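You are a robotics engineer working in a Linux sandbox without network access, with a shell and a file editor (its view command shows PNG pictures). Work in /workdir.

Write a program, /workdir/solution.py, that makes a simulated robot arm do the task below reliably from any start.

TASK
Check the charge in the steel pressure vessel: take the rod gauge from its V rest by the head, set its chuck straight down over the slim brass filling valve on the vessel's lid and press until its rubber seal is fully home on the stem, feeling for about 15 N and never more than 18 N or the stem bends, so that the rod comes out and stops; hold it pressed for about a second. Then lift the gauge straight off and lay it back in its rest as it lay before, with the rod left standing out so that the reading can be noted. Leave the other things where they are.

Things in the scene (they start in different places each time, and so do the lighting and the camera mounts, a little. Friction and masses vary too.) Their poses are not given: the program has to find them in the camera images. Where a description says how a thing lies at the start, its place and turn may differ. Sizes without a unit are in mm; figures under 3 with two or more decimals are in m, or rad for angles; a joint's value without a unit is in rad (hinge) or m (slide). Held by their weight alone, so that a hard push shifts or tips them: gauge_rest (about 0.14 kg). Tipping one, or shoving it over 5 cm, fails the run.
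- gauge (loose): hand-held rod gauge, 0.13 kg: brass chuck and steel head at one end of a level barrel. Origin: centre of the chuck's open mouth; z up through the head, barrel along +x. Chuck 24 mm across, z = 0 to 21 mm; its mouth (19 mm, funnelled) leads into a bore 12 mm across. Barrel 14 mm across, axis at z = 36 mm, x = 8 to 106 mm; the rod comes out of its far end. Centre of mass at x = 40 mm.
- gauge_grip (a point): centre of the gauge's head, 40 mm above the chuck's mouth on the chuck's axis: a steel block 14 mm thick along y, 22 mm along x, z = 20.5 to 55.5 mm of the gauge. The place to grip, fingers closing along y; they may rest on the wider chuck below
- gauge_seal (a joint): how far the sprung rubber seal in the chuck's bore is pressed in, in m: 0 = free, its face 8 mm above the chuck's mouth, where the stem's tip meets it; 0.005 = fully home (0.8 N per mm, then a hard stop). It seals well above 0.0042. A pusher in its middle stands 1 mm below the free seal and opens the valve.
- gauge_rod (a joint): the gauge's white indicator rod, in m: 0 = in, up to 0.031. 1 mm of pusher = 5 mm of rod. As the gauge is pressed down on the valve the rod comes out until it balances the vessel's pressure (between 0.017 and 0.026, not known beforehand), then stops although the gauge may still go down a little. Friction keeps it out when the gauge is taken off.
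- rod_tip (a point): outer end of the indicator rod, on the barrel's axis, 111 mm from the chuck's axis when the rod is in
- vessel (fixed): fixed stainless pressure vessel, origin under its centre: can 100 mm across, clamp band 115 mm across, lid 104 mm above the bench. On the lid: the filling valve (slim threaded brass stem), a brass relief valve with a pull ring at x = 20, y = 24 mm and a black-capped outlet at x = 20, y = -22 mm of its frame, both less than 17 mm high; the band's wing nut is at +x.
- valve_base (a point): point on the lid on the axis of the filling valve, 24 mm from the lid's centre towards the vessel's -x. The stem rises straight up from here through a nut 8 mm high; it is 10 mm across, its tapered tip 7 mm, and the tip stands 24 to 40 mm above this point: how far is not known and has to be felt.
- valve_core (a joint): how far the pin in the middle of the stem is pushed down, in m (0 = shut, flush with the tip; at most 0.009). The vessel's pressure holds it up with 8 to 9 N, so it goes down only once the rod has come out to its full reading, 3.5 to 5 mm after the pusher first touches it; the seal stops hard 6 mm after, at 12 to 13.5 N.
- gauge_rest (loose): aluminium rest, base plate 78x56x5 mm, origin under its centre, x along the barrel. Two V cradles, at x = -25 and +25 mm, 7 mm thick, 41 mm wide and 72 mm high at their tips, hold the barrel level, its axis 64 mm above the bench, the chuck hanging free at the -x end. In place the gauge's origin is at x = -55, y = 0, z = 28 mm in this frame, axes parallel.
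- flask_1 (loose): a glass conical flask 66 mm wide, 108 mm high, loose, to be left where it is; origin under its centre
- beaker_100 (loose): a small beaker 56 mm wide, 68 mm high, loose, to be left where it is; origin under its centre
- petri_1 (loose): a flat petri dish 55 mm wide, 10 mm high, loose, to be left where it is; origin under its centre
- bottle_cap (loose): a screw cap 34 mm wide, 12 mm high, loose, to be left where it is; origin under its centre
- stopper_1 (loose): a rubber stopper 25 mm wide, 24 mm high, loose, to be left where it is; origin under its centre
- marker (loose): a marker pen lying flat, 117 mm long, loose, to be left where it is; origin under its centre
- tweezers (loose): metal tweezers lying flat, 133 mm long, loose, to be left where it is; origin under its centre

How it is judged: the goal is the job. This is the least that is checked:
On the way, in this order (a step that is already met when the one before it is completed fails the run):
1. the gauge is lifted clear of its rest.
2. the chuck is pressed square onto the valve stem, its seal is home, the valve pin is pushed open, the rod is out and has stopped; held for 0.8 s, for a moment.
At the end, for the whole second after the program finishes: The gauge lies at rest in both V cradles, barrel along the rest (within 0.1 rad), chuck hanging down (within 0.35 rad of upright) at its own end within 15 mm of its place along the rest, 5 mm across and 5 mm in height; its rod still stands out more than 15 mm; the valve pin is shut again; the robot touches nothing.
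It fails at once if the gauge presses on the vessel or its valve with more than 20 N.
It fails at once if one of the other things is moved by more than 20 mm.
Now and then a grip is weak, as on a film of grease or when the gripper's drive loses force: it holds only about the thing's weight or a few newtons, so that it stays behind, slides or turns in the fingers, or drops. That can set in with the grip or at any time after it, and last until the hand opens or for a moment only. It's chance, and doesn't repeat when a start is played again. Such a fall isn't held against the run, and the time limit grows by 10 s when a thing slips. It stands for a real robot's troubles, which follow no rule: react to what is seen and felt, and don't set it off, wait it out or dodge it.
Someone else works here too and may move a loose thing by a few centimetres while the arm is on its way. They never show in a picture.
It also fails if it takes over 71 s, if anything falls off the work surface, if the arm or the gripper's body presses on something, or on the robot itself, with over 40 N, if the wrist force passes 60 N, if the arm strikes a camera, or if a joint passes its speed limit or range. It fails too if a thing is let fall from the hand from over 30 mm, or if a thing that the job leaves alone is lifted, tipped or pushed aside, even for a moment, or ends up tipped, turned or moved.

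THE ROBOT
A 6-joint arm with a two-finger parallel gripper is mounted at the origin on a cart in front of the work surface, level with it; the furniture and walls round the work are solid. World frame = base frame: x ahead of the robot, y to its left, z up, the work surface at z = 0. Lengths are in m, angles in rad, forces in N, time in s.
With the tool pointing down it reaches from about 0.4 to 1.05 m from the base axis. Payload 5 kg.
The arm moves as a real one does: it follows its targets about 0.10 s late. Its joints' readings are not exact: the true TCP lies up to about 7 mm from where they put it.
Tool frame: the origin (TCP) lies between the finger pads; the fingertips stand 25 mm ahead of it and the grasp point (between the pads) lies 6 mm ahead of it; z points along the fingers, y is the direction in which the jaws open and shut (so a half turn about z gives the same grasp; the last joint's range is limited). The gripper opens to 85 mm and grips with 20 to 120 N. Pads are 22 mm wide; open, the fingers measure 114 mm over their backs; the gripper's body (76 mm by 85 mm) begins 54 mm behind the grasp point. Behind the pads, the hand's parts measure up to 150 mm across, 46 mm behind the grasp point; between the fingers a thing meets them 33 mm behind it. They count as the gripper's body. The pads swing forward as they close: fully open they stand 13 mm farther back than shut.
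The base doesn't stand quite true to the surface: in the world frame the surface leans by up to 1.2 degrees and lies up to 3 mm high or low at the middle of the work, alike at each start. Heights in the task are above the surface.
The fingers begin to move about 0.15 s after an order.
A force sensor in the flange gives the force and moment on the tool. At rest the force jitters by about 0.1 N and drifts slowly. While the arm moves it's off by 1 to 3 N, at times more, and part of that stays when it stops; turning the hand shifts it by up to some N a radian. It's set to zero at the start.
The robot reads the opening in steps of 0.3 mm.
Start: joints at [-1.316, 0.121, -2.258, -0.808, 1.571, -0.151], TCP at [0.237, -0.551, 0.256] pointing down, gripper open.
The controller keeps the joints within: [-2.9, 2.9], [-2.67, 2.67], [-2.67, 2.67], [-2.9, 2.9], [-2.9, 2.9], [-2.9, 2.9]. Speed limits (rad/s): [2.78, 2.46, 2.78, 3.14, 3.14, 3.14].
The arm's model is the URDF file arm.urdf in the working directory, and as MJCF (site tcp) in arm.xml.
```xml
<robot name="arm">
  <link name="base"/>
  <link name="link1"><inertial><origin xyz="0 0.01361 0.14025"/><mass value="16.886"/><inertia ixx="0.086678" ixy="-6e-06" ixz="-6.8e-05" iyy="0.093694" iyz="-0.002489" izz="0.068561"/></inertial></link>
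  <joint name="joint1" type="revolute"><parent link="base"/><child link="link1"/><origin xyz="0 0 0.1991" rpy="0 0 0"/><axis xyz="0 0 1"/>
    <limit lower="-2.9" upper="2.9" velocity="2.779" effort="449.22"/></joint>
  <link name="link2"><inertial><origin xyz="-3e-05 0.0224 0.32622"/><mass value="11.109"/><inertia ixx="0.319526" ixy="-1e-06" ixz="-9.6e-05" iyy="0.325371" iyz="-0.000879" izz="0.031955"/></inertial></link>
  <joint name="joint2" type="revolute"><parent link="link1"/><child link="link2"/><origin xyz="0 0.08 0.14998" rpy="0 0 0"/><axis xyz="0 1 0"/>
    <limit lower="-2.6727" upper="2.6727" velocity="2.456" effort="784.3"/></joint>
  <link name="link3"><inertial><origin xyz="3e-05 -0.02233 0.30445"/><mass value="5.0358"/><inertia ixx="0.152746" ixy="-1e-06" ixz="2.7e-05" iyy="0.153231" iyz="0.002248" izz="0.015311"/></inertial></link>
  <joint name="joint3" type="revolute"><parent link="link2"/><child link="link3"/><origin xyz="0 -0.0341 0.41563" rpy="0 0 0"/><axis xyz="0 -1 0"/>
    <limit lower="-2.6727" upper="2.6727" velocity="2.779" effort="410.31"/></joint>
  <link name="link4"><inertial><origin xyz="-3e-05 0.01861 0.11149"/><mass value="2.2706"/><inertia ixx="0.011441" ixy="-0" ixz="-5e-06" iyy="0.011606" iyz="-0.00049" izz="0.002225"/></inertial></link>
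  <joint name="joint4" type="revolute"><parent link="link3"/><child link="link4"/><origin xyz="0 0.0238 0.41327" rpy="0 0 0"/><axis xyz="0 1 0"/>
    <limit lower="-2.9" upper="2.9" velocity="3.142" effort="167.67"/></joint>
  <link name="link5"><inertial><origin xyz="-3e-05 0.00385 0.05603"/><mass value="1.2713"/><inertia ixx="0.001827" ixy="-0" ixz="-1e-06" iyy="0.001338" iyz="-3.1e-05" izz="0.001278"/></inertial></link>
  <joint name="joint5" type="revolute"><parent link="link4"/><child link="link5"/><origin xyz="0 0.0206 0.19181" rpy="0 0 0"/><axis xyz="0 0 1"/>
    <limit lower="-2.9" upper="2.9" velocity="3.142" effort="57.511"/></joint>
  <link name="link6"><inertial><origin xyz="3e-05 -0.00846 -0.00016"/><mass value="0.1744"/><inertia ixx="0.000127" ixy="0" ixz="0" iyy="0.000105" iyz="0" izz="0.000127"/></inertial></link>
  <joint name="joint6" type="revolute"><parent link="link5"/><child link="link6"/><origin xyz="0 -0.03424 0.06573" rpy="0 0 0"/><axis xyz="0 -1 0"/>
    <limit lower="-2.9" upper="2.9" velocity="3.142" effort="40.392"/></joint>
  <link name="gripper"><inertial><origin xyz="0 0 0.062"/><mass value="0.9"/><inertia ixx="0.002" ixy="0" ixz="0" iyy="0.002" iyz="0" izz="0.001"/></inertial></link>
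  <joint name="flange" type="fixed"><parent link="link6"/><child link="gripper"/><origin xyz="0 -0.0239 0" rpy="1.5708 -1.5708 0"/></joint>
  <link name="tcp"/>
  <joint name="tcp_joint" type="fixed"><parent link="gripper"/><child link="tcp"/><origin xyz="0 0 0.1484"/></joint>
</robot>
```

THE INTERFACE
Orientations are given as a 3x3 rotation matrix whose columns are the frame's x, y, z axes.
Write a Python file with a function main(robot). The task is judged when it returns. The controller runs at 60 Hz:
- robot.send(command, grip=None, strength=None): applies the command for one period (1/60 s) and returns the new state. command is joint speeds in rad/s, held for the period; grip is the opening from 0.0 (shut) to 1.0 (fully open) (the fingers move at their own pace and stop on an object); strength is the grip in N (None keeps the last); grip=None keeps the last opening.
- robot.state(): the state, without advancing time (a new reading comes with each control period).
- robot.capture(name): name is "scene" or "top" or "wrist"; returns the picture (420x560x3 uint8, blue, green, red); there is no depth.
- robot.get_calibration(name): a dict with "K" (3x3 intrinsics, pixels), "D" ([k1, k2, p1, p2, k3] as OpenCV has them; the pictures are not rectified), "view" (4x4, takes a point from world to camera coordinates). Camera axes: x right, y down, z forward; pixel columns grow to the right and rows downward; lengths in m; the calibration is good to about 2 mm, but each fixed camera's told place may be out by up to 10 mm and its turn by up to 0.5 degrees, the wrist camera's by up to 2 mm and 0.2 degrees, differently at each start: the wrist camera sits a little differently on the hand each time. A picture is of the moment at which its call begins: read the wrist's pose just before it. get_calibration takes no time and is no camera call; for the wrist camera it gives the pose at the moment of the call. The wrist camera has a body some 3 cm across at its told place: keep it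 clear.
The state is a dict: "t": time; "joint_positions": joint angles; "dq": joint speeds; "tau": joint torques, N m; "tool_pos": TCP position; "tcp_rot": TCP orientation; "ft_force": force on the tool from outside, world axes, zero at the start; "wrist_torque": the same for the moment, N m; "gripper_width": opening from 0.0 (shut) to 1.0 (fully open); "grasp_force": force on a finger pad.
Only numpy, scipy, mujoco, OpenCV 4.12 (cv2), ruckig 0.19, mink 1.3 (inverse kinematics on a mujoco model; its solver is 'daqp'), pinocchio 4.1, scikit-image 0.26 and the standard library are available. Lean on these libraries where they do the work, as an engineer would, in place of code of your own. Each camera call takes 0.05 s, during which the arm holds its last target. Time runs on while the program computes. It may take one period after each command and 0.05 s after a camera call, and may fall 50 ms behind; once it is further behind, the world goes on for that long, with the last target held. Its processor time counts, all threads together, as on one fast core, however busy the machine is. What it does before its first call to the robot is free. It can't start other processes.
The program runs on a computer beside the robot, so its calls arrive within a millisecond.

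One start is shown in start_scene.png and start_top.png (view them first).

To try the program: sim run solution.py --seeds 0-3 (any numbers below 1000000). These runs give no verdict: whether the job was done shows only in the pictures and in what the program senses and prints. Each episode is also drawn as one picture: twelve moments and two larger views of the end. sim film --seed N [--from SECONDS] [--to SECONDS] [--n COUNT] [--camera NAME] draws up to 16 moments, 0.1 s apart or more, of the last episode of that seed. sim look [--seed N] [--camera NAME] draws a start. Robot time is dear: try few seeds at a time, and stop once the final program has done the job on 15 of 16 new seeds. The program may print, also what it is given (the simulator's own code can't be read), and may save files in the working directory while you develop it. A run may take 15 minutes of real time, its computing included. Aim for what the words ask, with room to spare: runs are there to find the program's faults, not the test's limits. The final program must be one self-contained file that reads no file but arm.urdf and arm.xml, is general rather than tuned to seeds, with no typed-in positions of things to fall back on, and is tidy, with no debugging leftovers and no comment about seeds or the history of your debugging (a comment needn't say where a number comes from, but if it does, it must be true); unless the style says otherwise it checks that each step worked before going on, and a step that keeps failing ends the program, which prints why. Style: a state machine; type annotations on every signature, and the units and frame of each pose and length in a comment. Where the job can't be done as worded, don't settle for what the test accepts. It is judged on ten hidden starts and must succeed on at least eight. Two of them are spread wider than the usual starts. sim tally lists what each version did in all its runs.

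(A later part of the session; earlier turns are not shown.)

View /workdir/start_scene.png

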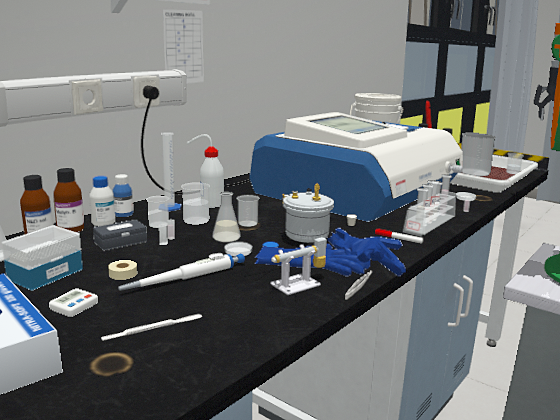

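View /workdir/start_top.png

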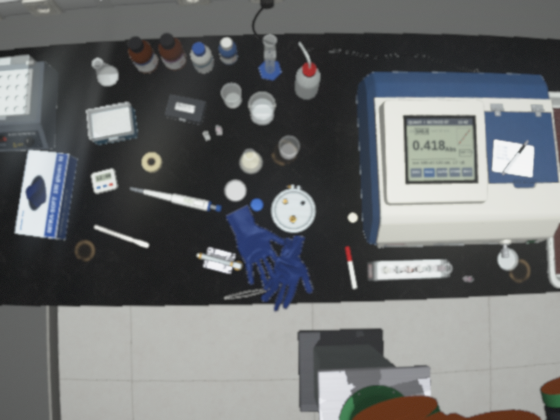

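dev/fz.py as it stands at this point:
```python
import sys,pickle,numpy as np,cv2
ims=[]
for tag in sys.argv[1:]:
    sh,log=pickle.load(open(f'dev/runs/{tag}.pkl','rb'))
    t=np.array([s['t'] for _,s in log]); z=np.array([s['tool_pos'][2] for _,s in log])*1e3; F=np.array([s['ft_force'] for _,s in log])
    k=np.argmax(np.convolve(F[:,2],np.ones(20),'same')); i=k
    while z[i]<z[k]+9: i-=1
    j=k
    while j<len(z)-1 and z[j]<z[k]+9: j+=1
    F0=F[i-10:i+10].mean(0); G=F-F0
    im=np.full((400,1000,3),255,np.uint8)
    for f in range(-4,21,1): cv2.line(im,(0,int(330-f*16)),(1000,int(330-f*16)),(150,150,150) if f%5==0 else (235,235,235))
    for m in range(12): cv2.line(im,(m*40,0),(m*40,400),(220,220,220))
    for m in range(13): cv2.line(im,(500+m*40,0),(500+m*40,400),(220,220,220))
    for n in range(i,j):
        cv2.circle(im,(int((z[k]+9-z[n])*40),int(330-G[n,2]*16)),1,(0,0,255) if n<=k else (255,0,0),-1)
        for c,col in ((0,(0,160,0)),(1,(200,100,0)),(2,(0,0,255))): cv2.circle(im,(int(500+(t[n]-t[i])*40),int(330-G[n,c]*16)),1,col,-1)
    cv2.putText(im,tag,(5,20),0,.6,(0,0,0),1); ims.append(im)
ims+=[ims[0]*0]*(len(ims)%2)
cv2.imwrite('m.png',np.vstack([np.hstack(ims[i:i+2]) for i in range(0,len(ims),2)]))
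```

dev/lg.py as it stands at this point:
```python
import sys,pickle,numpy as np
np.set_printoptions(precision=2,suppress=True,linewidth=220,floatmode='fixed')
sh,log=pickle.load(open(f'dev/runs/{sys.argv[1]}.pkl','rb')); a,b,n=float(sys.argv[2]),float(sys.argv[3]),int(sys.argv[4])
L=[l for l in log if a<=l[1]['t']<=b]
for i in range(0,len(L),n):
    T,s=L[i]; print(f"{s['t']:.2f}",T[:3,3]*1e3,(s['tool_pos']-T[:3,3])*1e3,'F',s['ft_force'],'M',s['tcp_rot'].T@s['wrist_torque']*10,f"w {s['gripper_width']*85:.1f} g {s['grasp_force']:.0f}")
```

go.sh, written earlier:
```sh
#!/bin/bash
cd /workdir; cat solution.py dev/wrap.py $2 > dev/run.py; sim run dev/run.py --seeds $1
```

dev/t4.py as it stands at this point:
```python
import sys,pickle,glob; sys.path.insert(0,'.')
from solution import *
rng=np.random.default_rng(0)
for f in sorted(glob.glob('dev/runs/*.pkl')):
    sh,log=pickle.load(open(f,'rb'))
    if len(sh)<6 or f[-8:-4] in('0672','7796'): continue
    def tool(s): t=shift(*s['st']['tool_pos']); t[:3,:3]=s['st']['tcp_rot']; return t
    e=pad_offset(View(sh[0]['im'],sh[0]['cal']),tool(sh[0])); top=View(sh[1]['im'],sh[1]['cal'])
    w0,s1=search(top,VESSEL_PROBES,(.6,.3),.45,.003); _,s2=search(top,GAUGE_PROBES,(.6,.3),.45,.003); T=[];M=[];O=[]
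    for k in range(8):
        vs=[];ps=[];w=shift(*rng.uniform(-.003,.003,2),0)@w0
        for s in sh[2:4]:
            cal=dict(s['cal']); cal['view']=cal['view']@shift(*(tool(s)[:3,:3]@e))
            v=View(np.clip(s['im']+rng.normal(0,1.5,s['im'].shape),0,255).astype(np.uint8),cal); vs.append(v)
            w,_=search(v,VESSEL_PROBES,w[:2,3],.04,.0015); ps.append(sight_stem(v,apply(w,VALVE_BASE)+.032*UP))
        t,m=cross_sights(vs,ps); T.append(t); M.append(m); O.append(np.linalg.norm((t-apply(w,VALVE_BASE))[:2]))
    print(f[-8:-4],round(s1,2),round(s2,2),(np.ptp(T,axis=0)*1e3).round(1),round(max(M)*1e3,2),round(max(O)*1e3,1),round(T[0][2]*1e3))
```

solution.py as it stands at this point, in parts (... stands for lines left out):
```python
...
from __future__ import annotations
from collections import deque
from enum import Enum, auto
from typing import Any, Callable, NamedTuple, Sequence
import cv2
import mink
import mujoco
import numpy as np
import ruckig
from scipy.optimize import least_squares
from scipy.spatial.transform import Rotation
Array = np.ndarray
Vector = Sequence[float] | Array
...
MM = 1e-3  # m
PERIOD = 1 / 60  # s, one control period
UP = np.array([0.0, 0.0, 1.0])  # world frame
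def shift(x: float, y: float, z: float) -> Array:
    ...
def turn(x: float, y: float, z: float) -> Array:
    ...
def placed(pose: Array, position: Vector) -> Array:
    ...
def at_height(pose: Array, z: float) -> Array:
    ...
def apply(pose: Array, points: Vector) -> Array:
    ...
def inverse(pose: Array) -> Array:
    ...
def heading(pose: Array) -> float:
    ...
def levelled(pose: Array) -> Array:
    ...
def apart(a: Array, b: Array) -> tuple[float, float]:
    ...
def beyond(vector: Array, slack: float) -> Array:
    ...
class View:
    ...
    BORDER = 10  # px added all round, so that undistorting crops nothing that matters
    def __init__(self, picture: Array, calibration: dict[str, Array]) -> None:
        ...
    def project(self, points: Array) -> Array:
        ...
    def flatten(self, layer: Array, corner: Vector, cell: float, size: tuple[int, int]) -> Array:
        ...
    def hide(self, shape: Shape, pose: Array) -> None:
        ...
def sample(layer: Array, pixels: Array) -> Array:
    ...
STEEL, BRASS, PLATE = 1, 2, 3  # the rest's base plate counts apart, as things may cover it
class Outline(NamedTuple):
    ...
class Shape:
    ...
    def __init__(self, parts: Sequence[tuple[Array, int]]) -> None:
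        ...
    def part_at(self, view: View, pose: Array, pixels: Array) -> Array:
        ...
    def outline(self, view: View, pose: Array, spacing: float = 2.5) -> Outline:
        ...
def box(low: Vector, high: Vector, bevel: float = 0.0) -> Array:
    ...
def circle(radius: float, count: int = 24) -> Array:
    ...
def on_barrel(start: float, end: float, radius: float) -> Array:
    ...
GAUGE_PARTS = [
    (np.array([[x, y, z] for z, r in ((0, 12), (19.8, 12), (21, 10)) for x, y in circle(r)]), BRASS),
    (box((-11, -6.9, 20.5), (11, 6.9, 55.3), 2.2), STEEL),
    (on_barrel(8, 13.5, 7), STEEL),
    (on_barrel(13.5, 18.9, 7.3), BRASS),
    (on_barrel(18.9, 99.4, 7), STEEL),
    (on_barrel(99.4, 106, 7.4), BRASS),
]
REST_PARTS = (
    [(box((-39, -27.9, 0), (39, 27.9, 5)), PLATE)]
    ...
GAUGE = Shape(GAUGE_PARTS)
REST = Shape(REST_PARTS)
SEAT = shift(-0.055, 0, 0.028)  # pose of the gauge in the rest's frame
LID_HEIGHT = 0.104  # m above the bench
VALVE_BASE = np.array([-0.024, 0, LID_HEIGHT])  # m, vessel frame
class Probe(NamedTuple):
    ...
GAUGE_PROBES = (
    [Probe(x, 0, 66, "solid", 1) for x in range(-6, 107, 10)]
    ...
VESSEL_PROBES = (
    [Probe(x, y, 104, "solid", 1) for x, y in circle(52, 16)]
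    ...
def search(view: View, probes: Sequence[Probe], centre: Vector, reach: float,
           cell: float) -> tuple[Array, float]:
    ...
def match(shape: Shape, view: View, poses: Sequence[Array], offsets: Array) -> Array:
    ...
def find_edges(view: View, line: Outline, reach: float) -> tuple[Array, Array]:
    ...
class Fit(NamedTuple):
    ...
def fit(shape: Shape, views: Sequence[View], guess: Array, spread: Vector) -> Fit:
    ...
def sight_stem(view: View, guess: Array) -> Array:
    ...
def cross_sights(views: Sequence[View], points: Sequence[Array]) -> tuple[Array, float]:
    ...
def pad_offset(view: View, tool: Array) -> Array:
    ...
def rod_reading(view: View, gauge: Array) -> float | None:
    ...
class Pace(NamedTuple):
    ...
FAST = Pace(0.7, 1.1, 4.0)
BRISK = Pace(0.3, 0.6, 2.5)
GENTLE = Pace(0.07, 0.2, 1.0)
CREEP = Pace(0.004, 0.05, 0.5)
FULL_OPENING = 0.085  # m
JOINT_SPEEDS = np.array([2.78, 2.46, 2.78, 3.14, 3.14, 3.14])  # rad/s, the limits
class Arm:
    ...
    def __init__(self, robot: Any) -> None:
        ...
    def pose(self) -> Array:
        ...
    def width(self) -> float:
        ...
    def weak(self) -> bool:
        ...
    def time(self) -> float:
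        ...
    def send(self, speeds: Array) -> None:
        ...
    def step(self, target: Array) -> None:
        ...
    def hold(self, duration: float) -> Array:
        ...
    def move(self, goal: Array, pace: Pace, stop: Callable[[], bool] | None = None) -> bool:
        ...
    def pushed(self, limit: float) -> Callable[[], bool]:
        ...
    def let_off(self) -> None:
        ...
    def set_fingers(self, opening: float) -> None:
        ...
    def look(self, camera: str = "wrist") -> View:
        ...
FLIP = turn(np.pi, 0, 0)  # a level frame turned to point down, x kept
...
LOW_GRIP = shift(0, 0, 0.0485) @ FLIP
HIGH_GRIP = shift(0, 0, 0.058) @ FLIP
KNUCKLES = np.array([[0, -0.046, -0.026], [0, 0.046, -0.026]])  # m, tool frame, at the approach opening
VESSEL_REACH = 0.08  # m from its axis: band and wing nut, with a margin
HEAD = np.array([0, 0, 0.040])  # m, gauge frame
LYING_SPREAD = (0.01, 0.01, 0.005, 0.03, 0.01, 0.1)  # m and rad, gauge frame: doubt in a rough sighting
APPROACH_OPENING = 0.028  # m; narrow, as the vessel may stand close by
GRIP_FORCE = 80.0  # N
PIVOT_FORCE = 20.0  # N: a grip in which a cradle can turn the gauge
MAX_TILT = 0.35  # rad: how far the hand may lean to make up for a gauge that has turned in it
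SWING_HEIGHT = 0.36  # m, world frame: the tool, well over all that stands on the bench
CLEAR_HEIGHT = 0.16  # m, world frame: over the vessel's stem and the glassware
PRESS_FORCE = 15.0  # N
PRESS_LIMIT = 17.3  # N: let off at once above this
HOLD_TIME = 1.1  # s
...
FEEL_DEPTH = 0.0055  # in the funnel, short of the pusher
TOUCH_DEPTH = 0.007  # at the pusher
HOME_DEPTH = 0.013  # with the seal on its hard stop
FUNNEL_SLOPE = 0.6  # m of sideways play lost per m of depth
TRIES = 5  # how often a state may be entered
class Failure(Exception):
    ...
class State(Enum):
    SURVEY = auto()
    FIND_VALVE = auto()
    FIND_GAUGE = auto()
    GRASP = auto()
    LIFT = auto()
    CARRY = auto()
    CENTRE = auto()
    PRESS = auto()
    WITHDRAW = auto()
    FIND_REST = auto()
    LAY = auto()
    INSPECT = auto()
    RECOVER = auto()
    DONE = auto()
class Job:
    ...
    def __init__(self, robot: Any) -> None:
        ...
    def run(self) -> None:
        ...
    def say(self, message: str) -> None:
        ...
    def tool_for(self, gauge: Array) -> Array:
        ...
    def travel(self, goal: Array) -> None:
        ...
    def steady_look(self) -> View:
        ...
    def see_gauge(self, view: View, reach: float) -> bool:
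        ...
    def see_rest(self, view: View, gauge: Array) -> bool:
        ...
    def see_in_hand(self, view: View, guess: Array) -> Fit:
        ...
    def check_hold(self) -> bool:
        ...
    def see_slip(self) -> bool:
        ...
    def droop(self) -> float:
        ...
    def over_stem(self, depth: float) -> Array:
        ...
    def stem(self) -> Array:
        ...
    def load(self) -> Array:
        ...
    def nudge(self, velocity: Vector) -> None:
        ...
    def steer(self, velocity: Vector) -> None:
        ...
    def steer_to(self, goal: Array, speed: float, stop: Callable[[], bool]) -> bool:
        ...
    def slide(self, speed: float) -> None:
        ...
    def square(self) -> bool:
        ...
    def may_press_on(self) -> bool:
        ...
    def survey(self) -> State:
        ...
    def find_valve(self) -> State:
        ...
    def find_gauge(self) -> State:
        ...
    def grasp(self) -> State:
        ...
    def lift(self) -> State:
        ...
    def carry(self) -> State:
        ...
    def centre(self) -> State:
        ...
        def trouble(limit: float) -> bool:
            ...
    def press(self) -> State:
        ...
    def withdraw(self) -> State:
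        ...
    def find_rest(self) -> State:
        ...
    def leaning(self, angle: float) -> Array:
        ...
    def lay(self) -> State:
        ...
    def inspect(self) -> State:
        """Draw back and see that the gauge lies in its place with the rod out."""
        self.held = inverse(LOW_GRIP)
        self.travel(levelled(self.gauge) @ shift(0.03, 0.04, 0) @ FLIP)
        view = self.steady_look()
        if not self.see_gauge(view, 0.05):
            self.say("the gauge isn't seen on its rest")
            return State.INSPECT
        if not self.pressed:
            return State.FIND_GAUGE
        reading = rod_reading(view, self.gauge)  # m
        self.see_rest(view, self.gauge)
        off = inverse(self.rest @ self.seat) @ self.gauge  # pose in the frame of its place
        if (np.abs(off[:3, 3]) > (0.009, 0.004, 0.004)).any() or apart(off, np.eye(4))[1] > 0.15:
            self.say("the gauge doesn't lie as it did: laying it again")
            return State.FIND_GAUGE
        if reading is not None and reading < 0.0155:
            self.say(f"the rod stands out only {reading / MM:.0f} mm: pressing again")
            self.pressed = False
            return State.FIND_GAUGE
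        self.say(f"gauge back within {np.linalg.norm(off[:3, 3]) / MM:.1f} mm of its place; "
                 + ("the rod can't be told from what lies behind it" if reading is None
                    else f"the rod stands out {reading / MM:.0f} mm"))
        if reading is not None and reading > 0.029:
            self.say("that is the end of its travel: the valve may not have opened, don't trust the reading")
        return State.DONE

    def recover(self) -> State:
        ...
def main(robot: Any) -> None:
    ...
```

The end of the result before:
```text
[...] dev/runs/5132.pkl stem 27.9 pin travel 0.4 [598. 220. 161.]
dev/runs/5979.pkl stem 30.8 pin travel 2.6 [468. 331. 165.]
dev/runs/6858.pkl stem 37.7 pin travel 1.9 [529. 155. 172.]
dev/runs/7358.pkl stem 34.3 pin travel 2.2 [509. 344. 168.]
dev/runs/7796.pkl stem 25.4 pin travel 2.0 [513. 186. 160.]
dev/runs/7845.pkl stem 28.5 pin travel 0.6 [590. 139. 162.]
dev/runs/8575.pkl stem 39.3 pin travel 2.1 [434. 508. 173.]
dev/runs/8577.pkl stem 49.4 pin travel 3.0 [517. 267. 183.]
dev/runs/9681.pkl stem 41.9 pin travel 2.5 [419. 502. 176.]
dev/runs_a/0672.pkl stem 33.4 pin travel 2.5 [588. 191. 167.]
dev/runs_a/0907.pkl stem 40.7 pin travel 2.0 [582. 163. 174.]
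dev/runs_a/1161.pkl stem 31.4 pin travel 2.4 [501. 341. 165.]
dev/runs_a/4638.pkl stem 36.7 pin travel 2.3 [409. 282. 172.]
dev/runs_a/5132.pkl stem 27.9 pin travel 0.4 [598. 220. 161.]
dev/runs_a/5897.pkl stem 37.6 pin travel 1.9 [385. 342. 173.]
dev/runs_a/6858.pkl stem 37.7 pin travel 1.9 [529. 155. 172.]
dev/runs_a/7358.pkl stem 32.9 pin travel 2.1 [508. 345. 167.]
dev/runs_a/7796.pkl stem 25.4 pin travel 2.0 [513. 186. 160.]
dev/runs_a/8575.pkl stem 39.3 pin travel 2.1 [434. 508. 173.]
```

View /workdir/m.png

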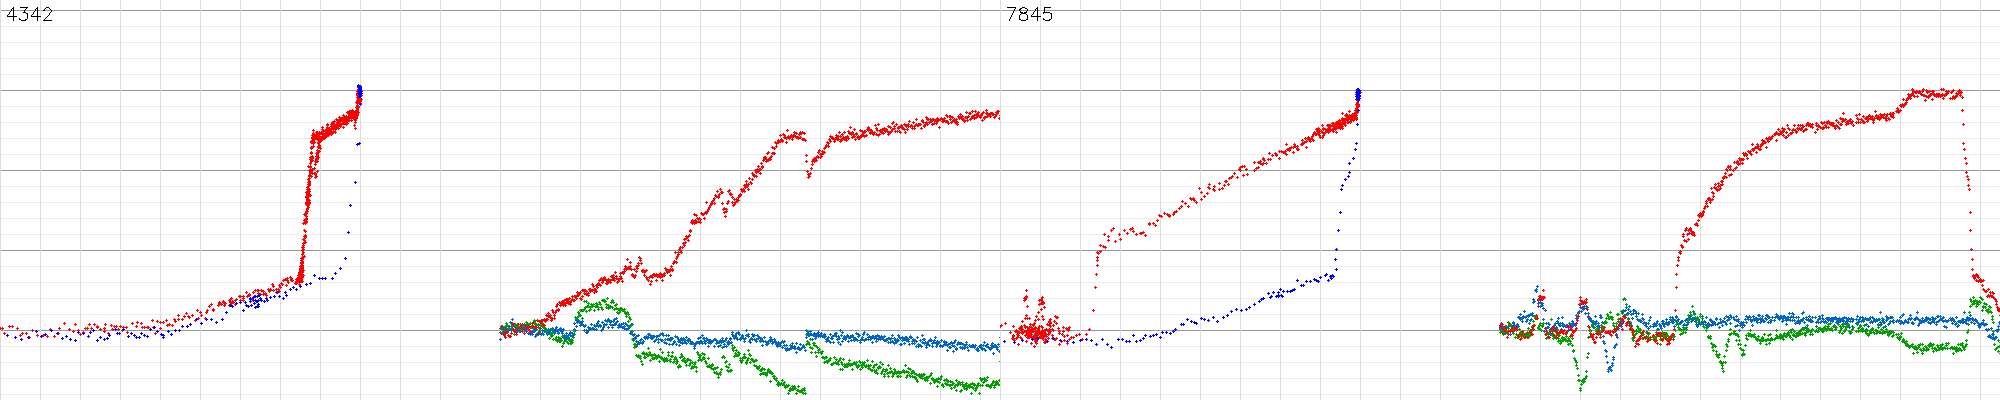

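```bash
cd /workdir && dev/go.sh 0,39; python dev/fz.py 7796 3384
```

View /workdir/m.png

```text
seed 0: ran (46.06 s, 1.61 s of it while the program computed)
  peaks (forces smoothed over 0.04 s; joint_speed as a share of its limit): {'wrist_N': 13.18, 'joint_speed': 0.48}
  printed:
    tag 7796
      3.3 s     [survey] [-0.7  0.8  0. ]
      6.0 s     [find_valve] [511.5 186.  125.2]
      9.8 s     [find_gauge] [496.4, 297.2, 22.9, 1.2, 0.6, 102.7][-52.7, 0.1, 28.7, 0.1, 0.6, -0.0]
     12.0 s     [grasp] [-0.1, 0.0, 48.7, 0.0, -0.0, -0.2]
     22.7 s     [centre] [512.5 185.4 125.2]
     30.2 s  seal home, held at 14.8 N (at most 14.8 N)
     30.2 s     [press] [1.000e-02 1.900e-01 1.357e+01]
     35.6 s     [find_rest] [483.7, 348.6, -5.8, 1.1, -0.0, 102.9]
     44.3 s  gauge back within 0.8 mm of its place; the rod stands out 22 mm
     44.3 s     [inspect] [483.8, 348.4, -5.7, 1.0, 0.0, 102.8][0.2, -0.0, 0.7, 0.0, 0.3, -0.2]
seed 39: ran (56.68 s, 1.57 s of it while the program computed)
  peaks (forces smoothed over 0.04 s; joint_speed as a share of its limit): {'wrist_N': 13.09, 'joint_speed': 0.48}
  printed:
    tag 3384
      3.6 s     [survey] [1.1 1.  0.5]
      6.4 s     [find_valve] [423.7 484.9 125.7]
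     11.1 s     [find_gauge] [665.8, 72.3, 22.0, 1.0, 0.8, 79.8][-54.2, -0.1, 28.6, 0.1, 0.5, 0.1]
     13.3 s     [grasp] [-0.1, -0.0, 48.8, 0.0, -0.1, -0.2]
     14.1 s  the gauge stayed behind or turned: setting it down to grip it anew
     17.0 s     [grasp] [-1.3, 0.1, 48.6, 0.0, -0.1, -0.3]
     17.9 s  the gauge stayed behind or turned: setting it down to grip it anew
     21.7 s     [grasp] [-1.3, 0.0, 48.5, 0.0, -0.1, -0.2]
     32.2 s     [centre] [424.5 484.4 125.7]
     39.7 s  seal home, held at 14.8 N (at most 15.0 N)
     39.7 s     [press] [-0.38  0.36 13.56]
     46.1 s     [find_rest] [675.0, 125.8, -7.0, 0.9, 0.3, 79.9]
     54.9 s  gauge back within 1.1 mm of its place; the rod stands out 28 mm
     54.9 s     [inspect] [675.1, 125.6, -6.8, 0.9, 0.3, 79.9][0.3, -0.6, 0.8, -0.5, 0.1, 0.1]
seed 0 drawn, picture: /workdir/pics/film_53_0.png
seed 39 drawn, picture: /workdir/pics/film_53_39.png
2 run
```

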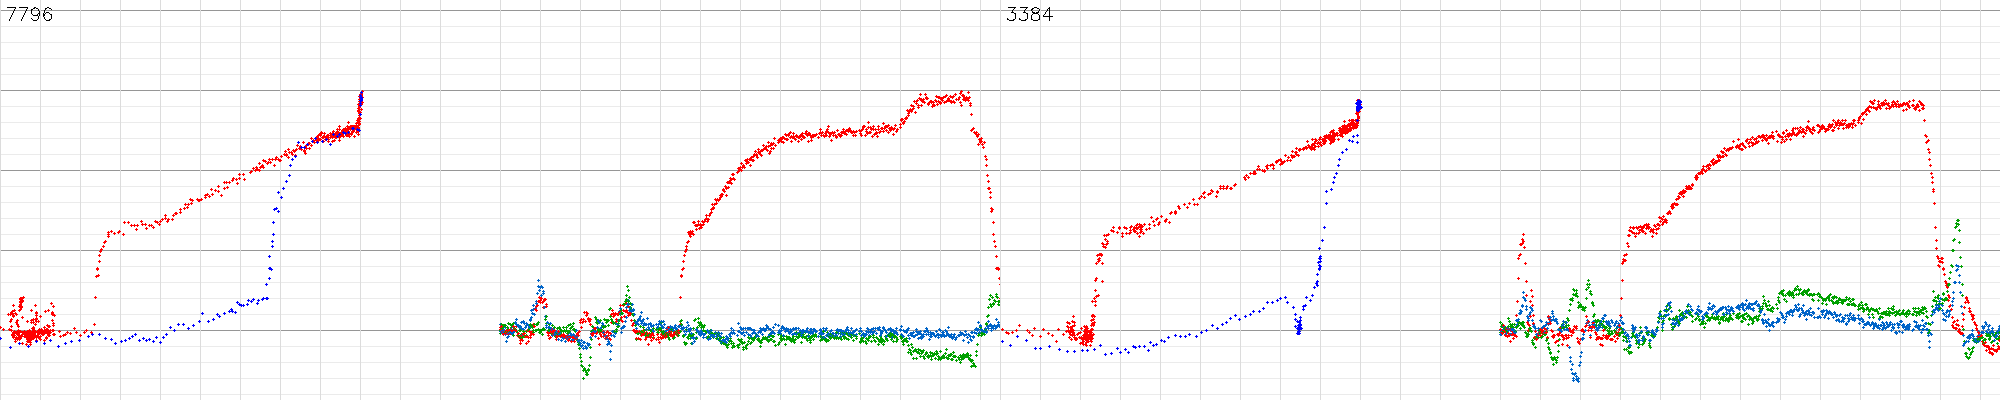

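```bash
cd /workdir && cat > dev/t5.py <<'E'
import sys,pickle,glob; sys.path.insert(0,'.')
from solution import *
BAND=Shape([(np.array([[x,y,z] for z in (94,100) for x,y in circle(57.3,48)]),STEEL)])
rows=[];ims=[]
for f in sorted(glob.glob('dev/runs/*.pkl')):
    sh,log=pickle.load(open(f,'rb'))
    if len(sh)<6 or f[-8:-4] in('0672',): continue
    def tool(s): t=shift(*s['st']['tool_pos']); t[:3,:3]=s['st']['tcp_rot']; return t
    e=pad_offset(View(sh[0]['im'],sh[0]['cal']),tool(sh[0])); top=View(sh[1]['im'],sh[1]['cal'])
    w,_=search(top,VESSEL_PROBES,(.6,.3),.45,.003); vs=[];ps=[]
    for s in sh[2:4]:
        cal=dict(s['cal']); cal['view']=cal['view']@shift(*(tool(s)[:3,:3]@e)); v=View(s['im'],cal); vs.append(v)
        w,_=search(v,VESSEL_PROBES,w[:2,3],.04,.0015); ps.append(sight_stem(v,apply(w,VALVE_BASE)+.032*UP))
    t,m=cross_sights(vs,ps); b=at_height(w,-.005)
    b=shift(*b[:3,3])@turn(-.006,.017,0)@placed(b,(0,0,0))
    for _ in range(3): r=fit(BAND,vs[:1],b,(.005,.005,.005,.001,.001,.0001)); b=r.pose
    P=np.array([s['tool_pos'] for _,s in log])*1e3; F=np.array([s['ft_force'] for _,s in log])[:,2]
    F=F*(P[:,2]>140); k=np.argmax(np.convolve(F,np.ones(20),'same')); j=k
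    while j<len(P)-1 and P[j,2]<P[k,2]+9: j+=1
    F0=F[j-5:j].mean(); i=k
    while i<len(P)-1 and F[i]-F0>6: i+=1
    q=apply(inverse(b),t)*1e3
    rows.append((q[2]-104,f[-8:-4],round(r.support,2),round(b[2,3]*1e3,1),q[:2].round(1),round(P[i,2]-P[k,2],1) if F[k]-F0>11 else None, round(np.degrees(heading(w)))))
    u=vs[1].project(t).round().astype(int)-10; ims.append((q[2],cv2.putText(cv2.resize(sh[3]['im'][u[1]-45:u[1]+25,u[0]-30:u[0]+40],None,fx=4,fy=4,interpolation=cv2.INTER_CUBIC),f[-8:-4],(3,20),0,.7,(0,0,255),2)))
for r in sorted(rows): print('%.1f'%r[0],*r[1:])
ims=[i for _,i in sorted(ims,key=lambda a:a[0])][:12]; cv2.imwrite('m.png',np.vstack([np.hstack(ims[:6]),np.hstack(ims[6:])]))
E
python dev/t5.py
```

View /workdir/m.png

```text
28.5 7796 0.96 -7.5 [-23.5  -0.2] 2.3 -20
30.4 7845 0.96 -8.4 [-23.4   1.3] 0.6 -35
30.5 3384 0.97 -9.1 [-23.5  -0.1] 1.0 -10
30.8 4342 0.97 -9.6 [-23.5  -0.9] 0.4 -30
31.1 5132 0.99 -9.4 [-23.7  -3.2] 0.4 30
32.8 5979 0.97 -7.7 [-23.6   0.1] 2.6 -15
33.6 1046 0.97 -7.9 [-23.4  -1.3] 2.6 -20
35.0 0648 0.97 -7.7 [-23.7   2. ] 2.6 -5
35.3 1161 0.89 -8.8 [-23.9   1.9] None -35
36.7 6926 0.97 -7.5 [-23.4   3.4] None 15
37.1 1922 0.97 -8.3 [-23.3  -3.6] 2.6 10
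37.3 7358 0.93 -9.5 [-23.4  -1.7] 2.2 15
39.3 9681 0.96 -8.9 [-23.6  -0.1] 2.5 55
39.7 4432 0.91 -8.0 [-23.6  -1.7] 2.1 35
40.4 4638 0.91 -10.7 [-23.7   0.3] 2.3 55
40.8 6858 0.93 -7.7 [-23.5  -1.9] 1.9 -25
40.9 0338 0.96 -9.4 [-23.6  -2.1] 2.6 -25
41.5 5897 0.71 -7.3 [-23.6   1.8] None 45
41.8 8577 0.97 -8.0 [-23.8   2.1] 3.0 -50
43.2 8575 0.96 -9.6 [-23.9  -0.3] 2.1 -10
43.7 0907 0.96 -8.8 [-23.6  -1.2] 2.0 5
```

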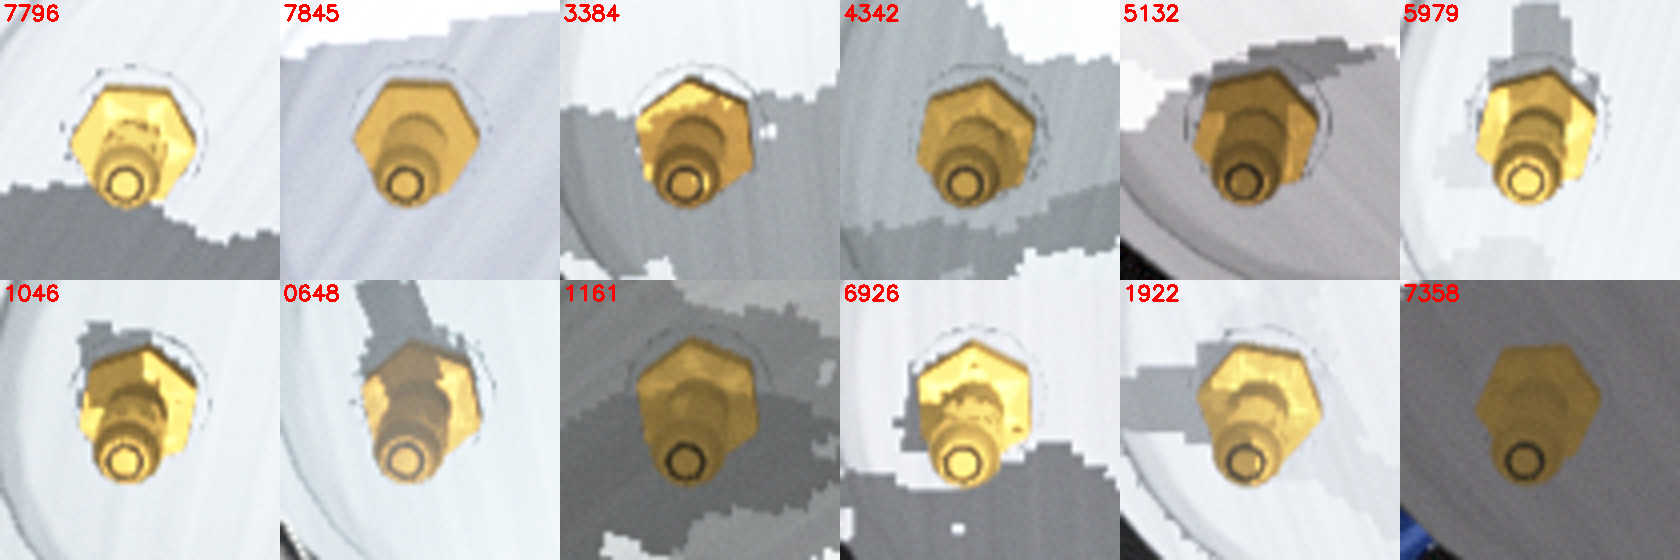

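```bash
cd /workdir && python - <<'E'
s=open('solution.py').read()
def rep(a,b,n=1):
    global s
    assert s.count(a)==n,(a,s.count(a))
    s=s.replace(a,b)
rep('''        if reading is not None and reading > 0.029:
            self.say("that is the end of its travel: the valve may not have opened, don't trust the reading")
''','''        if reading is not None and reading > MAX_READING:
            raise Failure("the rod is out farther than the pressure can drive it, so the valve's pin "
                          "didn't give way and the reading is not valid")
''')
rep('''TRIES = 5''','''MAX_READING = 0.027  # m of rod: the most a charge can give, plus the picture's doubt
TRIES = 5''')
open('solution.py','w').write(s)
E
python dev/lg.py 3384 13.3 14.0 8; python dev/lg.py 3384 17.0 17.8 8; python -m pyflakes solution.py 2>&1 | head; sed -n '/def inspect/,$p' solution.py; md5sum solution.py; sim run solution.py --seeds 300-307
```

```text
13.36 [666.72  72.81  70.48] [ 0.67 -0.01  0.84] F [-1.80 -0.97  1.46] M [ 1.38  0.47 -0.70] w 12.9 g 79
13.49 [666.72  72.81  71.04] [ 0.64 -0.01  0.25] F [-2.30 -0.85  1.07] M [ 1.27  0.54 -0.70] w 12.9 g 79
13.62 [666.72  72.81  73.62] [ 0.79 -0.01 -1.56] F [-1.38 -1.19 -1.33] M [-0.18 -0.48 -0.32] w 12.9 g 78
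13.76 [666.72  72.81  76.82] [ 1.34 -0.06 -1.59] F [-1.93 -1.18 -1.22] M [-0.14 -0.25 -0.39] w 13.2 g 51
13.89 [666.72  72.81  78.38] [ 1.87 -0.06  1.22] F [-1.43 -1.42 -1.30] M [-0.15 -0.51 -0.44] w 12.6 g 83
17.01 [666.72  72.81  70.48] [0.60 0.01 0.64] F [-2.11 -1.01  0.10] M [ 0.74  0.13 -0.61] w 12.9 g 79
17.19 [666.72  72.81  70.87] [ 0.60 -0.04  0.24] F [-1.43 -1.09 -0.75] M [-0.01  0.19 -0.44] w 14.0 g 6
17.32 [666.72  72.81  73.22] [ 0.71 -0.02 -1.54] F [-1.81 -0.59 -0.86] M [ 0.68  0.05 -0.63] w 14.0 g 6
17.46 [666.72  72.81  76.46] [ 1.23 -0.05 -1.85] F [-1.58 -1.40 -2.38] M [-0.08 -0.64 -0.45] w 12.6 g 83
17.59 [666.72  72.81  78.30] [ 1.91 -0.06  0.89] F [-1.25 -0.91 -2.07] M [-0.17 -0.55 -0.31] w 12.6 g 83
17.73 [666.72  72.81  78.48] [ 1.51 -0.05  2.36] F [-1.22 -1.36 -1.42] M [-0.06 -0.54 -0.37] w 12.6 g 83
    def inspect(self) -> State:
        """Draw back and see that the gauge lies in its place with the rod out."""
        self.held = inverse(LOW_GRIP)
        self.travel(levelled(self.gauge) @ shift(0.03, 0.04, 0) @ FLIP)
        view = self.steady_look()
        if not self.see_gauge(view, 0.05):
            self.say("the gauge isn't seen on its rest")
            return State.INSPECT
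        if not self.pressed:
            return State.FIND_GAUGE
        reading = rod_reading(view, self.gauge)  # m
        self.see_rest(view, self.gauge)
        off = inverse(self.rest @ self.seat) @ self.gauge  # pose in the frame of its place
        if (np.abs(off[:3, 3]) > (0.009, 0.004, 0.004)).any() or apart(off, np.eye(4))[1] > 0.15:
            self.say("the gauge doesn't lie as it did: laying it again")
            return State.FIND_GAUGE
        if reading is not None and reading < 0.0155:
            self.say(f"the rod stands out only {reading / MM:.0f} mm: pressing again")
            self.pressed = False
            return State.FIND_GAUGE
        self.say(f"gauge back within {np.linalg.norm(off[:3, 3]) / MM:.1f} mm of its place; "
                 + ("the rod can't be told from what lies behind it" if reading is None
                    else f"the rod stands out {reading / MM:.0f} mm"))
        if reading is not None and reading > MAX_READING:
            raise Failure("the rod is out farther than the pressure can drive it, so the valve's pin "
                          "didn't give way and the reading is not valid")
        return State.DONE

    def recover(self) -> State:
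        """After a slip: go on if the grip is sound again, else take the gauge back to grip it anew."""
        arm = self.arm
        arm.hold(0.4)  # so that the arm is still for the picture
        if not self.see_slip():
            self.say("the gauge is no longer in the hand")
            arm.set_fingers(APPROACH_OPENING)
            return State.INSPECT
        unsound = arm.weak or self.slips > 1 or abs(self.droop()) > MAX_TILT
        return State.FIND_REST if self.pressed or unsound else State.CARRY


def main(robot: Any) -> None:
    try:
        Job(robot).run()
    except Failure as failure:
        print(f"Stopped: {failure}.")
19b5cbaf92dd200112f25423f13b58c0  solution.py
seed 300: ran (47.33 s, 1.43 s of it while the program computed)
  peaks (forces smoothed over 0.04 s; joint_speed as a share of its limit): {'wrist_N': 13.25, 'joint_speed': 0.51}
  printed:
     31.2 s  seal home, held at 14.7 N (at most 14.9 N)
     45.6 s  gauge back within 0.9 mm of its place; the rod stands out 20 mm
seed 301: ran (45.72 s, 1.5 s of it while the program computed)
  peaks (forces smoothed over 0.04 s; joint_speed as a share of its limit): {'wrist_N': 13.06, 'joint_speed': 0.47}
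  printed:
     29.9 s  seal home, held at 14.6 N (at most 14.8 N)
     44.0 s  gauge back within 0.7 mm of its place; the rod stands out 22 mm
seed 302: ran (48.02 s, 1.35 s of it while the program computed)
  peaks (forces smoothed over 0.04 s; joint_speed as a share of its limit): {'wrist_N': 13.4, 'joint_speed': 0.47}
  printed:
     32.3 s  seal home, held at 14.8 N (at most 14.8 N)
     46.3 s  gauge back within 1.0 mm of its place; the rod stands out 20 mm
seed 303: ran (52.14 s, 1.39 s of it while the program computed)
  peaks (forces smoothed over 0.04 s; joint_speed as a share of its limit): {'wrist_N': 13.82, 'joint_speed': 0.5}
  printed:
     13.1 s  the gauge stayed behind or turned: setting it down to grip it anew
     36.4 s  seal home, held at 15.2 N (at most 15.2 N)
     50.4 s  gauge back within 0.6 mm of its place; the rod stands out 23 mm
seed 304: ran (49.94 s, 1.39 s of it while the program computed)
  peaks (forces smoothed over 0.04 s; joint_speed as a share of its limit): {'wrist_N': 13.0, 'joint_speed': 0.44}
  printed:
     13.2 s  the gauge stayed behind or turned: setting it down to grip it anew
     33.8 s  seal home, held at 14.7 N (at most 14.8 N)
     48.3 s  gauge back within 1.1 mm of its place; the rod stands out 20 mm
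seed 305: ran (46.28 s, 1.48 s of it while the program computed)
  peaks (forces smoothed over 0.04 s; joint_speed as a share of its limit): {'wrist_N': 13.02, 'joint_speed': 0.48}
  printed:
     30.2 s  seal home, held at 14.7 N (at most 14.9 N)
     44.6 s  gauge back within 1.1 mm of its place; the rod stands out 18 mm
seed 306: ran (48.38 s, 1.51 s of it while the program computed)
  peaks (forces smoothed over 0.04 s; joint_speed as a share of its limit): {'wrist_N': 13.7, 'joint_speed': 0.47}
  printed:
     32.3 s  seal home, held at 14.9 N (at most 15.1 N)
     46.7 s  gauge back within 0.6 mm of its place; the rod stands out 21 mm
seed 307: ran (48.58 s, 1.51 s of it while the program computed)
  peaks (forces smoothed over 0.04 s; joint_speed as a share of its limit): {'wrist_N': 13.23, 'joint_speed': 0.47}
  printed:
     32.5 s  seal home, held at 14.8 N (at most 14.9 N)
     46.9 s  gauge back within 0.9 mm of its place; the rod stands out 23 mm
seed 300 drawn, picture: /workdir/pics/film_61_300.png
seed 301 drawn, picture: /workdir/pics/film_61_301.png
seed 302 drawn, picture: /workdir/pics/film_61_302.png
seed 303 drawn, picture: /workdir/pics/film_61_303.png
seed 304 drawn, picture: /workdir/pics/film_61_304.png
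seed 305 drawn, picture: /workdir/pics/film_61_305.png
seed 306 drawn, picture: /workdir/pics/film_61_306.png
seed 307 drawn, picture: /workdir/pics/film_61_307.png
8 run
```

```bash
cd /workdir && sim run solution.py --seeds 308-315
```

```text
seed 308: ran (47.84 s, 1.46 s of it while the program computed)
  peaks (forces smoothed over 0.04 s; joint_speed as a share of its limit): {'wrist_N': 12.92, 'joint_speed': 0.52}
  printed:
     31.8 s  seal home, held at 14.4 N (at most 14.8 N)
     46.1 s  gauge back within 1.2 mm of its place; the rod stands out 21 mm
seed 309: ran (47.71 s, 1.46 s of it while the program computed)
  peaks (forces smoothed over 0.04 s; joint_speed as a share of its limit): {'wrist_N': 13.47, 'joint_speed': 0.44}
  printed:
     31.5 s  seal home, held at 14.6 N (at most 14.8 N)
     46.0 s  gauge back within 0.2 mm of its place; the rod stands out 18 mm
seed 310: ran (52.41 s, 1.49 s of it while the program computed)
  peaks (forces smoothed over 0.04 s; joint_speed as a share of its limit): {'wrist_N': 13.22, 'joint_speed': 0.45}
  printed:
     13.1 s  the gauge stayed behind or turned: setting it down to grip it anew
     36.6 s  seal home, held at 14.9 N (at most 14.9 N)
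     50.7 s  gauge back within 0.8 mm of its place; the rod stands out 22 mm
seed 311: ran (49.05 s, 1.42 s of it while the program computed)
  peaks (forces smoothed over 0.04 s; joint_speed as a share of its limit): {'wrist_N': 13.62, 'joint_speed': 0.42}
  printed:
     32.2 s  seal home, held at 14.7 N (at most 14.9 N)
     47.4 s  gauge back within 0.8 mm of its place; the rod stands out 19 mm
seed 312: ran (47.69 s, 1.41 s of it while the program computed)
  peaks (forces smoothed over 0.04 s; joint_speed as a share of its limit): {'wrist_N': 13.34, 'joint_speed': 0.45}
  printed:
     31.6 s  seal home, held at 14.8 N (at most 14.9 N)
     46.0 s  gauge back within 0.7 mm of its place; the rod stands out 22 mm
seed 313: ran (45.98 s, 1.52 s of it while the program computed)
  peaks (forces smoothed over 0.04 s; joint_speed as a share of its limit): {'wrist_N': 13.12, 'joint_speed': 0.42}
  printed:
     29.9 s  seal home, held at 14.6 N (at most 14.8 N)
     44.3 s  gauge back within 0.7 mm of its place; the rod stands out 23 mm
seed 314: ran (46.46 s, 1.54 s of it while the program computed)
  peaks (forces smoothed over 0.04 s; joint_speed as a share of its limit): {'wrist_N': 13.52, 'joint_speed': 0.51}
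  printed:
     30.5 s  seal home, held at 14.8 N (at most 14.9 N)
     44.8 s  gauge back within 0.7 mm of its place; the rod stands out 21 mm
seed 315: ran (45.73 s, 1.39 s of it while the program computed)
  peaks (forces smoothed over 0.04 s; joint_speed as a share of its limit): {'wrist_N': 13.32, 'joint_speed': 0.48}
  printed:
     30.3 s  seal home, held at 14.6 N (at most 14.8 N)
     44.0 s  gauge back within 0.9 mm of its place; the rod stands out 28 mm
    Stopped: the rod is out farther than the pressure can drive it, so the valve's pin didn't give way and the reading is not valid.
seed 308 drawn, picture: /workdir/pics/film_69_308.png
seed 309 drawn, picture: /workdir/pics/film_69_309.png
seed 310 drawn, picture: /workdir/pics/film_69_310.png
seed 311 drawn, picture: /workdir/pics/film_69_311.png
seed 312 drawn, picture: /workdir/pics/film_69_312.png
seed 313 drawn, picture: /workdir/pics/film_69_313.png
seed 314 drawn, picture: /workdir/pics/film_69_314.png
seed 315 drawn, picture: /workdir/pics/film_69_315.png
8 run
```

```bash
cd /workdir && python - <<'E'
import cv2,numpy as np,glob
ims=[]
for s in range(300,316):
    im=cv2.imread(glob.glob(f'pics/film_*_{s}.png')[0]); ims.append(cv2.putText(im[700:1000,200:450].copy(),str(s),(3,20),0,.7,(0,255,0),2))
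cv2.imwrite('m.png',np.vstack([np.hstack(ims[:8]),np.hstack(ims[8:])]))
E
sim tally; md5sum solution.py; grep -n -i "seed\|dbg\|debug\|open(" solution.py; python - <<'E'
import ast
t=ast.parse(open('/workdir/solution.py').read())
print([f.name for f in ast.walk(t) if isinstance(f,ast.FunctionDef) and (f.returns is None or any(a.annotation is None and a.arg!='self' for a in f.args.args))])
E
```

View /workdir/m.png

```text
versions 1-18: 32 runs
version 19, dev/run.py: 1 runs, on seeds 54; peak wrist force 8 N, highest fall 108 mm, largest shift of a thing to be left alone 0 mm
version 20, dev/run.py: 1 runs, on seeds 14; peak wrist force 13 N, highest fall 0 mm, largest shift of a thing to be left alone 0 mm
version 21, dev/run.py: 1 runs, on seeds 32; peak wrist force 16 N, highest fall 0 mm, largest shift of a thing to be left alone 0 mm
version 22, dev/run.py: 1 runs, on seeds 54; peak wrist force 14 N, highest fall 0 mm, largest shift of a thing to be left alone 0 mm
version 23, dev/run.py: 1 runs, on seeds 49; peak wrist force 3 N, highest fall 0 mm, largest shift of a thing to be left alone 0 mm
version 24, dev/run.py: 1 runs, on seeds 49; peak wrist force 13 N, highest fall 0 mm, largest shift of a thing to be left alone 0 mm
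version 25, dev/run.py: 1 runs, on seeds 65; peak wrist force 13 N, highest fall 0 mm, largest shift of a thing to be left alone 0 mm
version 26, solution.py: 4 runs, on seeds 100-103; peak wrist force 14 N, highest fall 0 mm, largest shift of a thing to be left alone 0 mm
version 27, dev/run.py: 1 runs, on seeds 102; peak wrist force 1 N, highest fall 0 mm, largest shift of a thing to be left alone 0 mm
version 28, solution.py: 6 runs, on seeds 200-205; peak wrist force 13 N, highest fall 0 mm, largest shift of a thing to be left alone 0 mm
version 29, dev/run.py: 3 runs, on seeds 0,39,204; peak wrist force 13 N, highest fall 2 mm, largest shift of a thing to be left alone 0 mm
version 30, solution.py as it stands: 16 runs, on seeds 300-315; peak wrist force 14 N, highest fall 0 mm, largest shift of a thing to be left alone 0 mm
19b5cbaf92dd200112f25423f13b58c0  solution.py
[]
```

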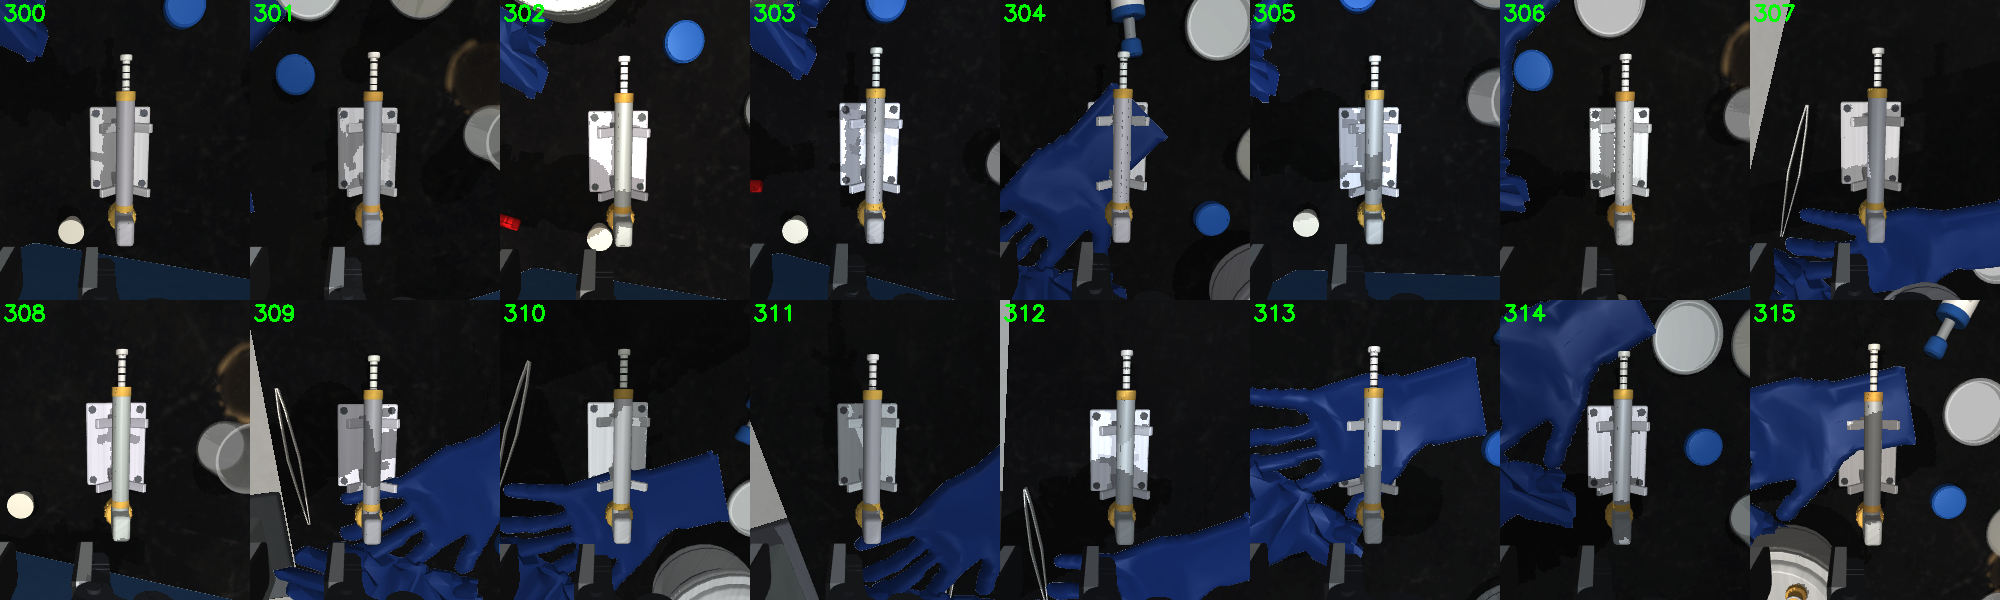

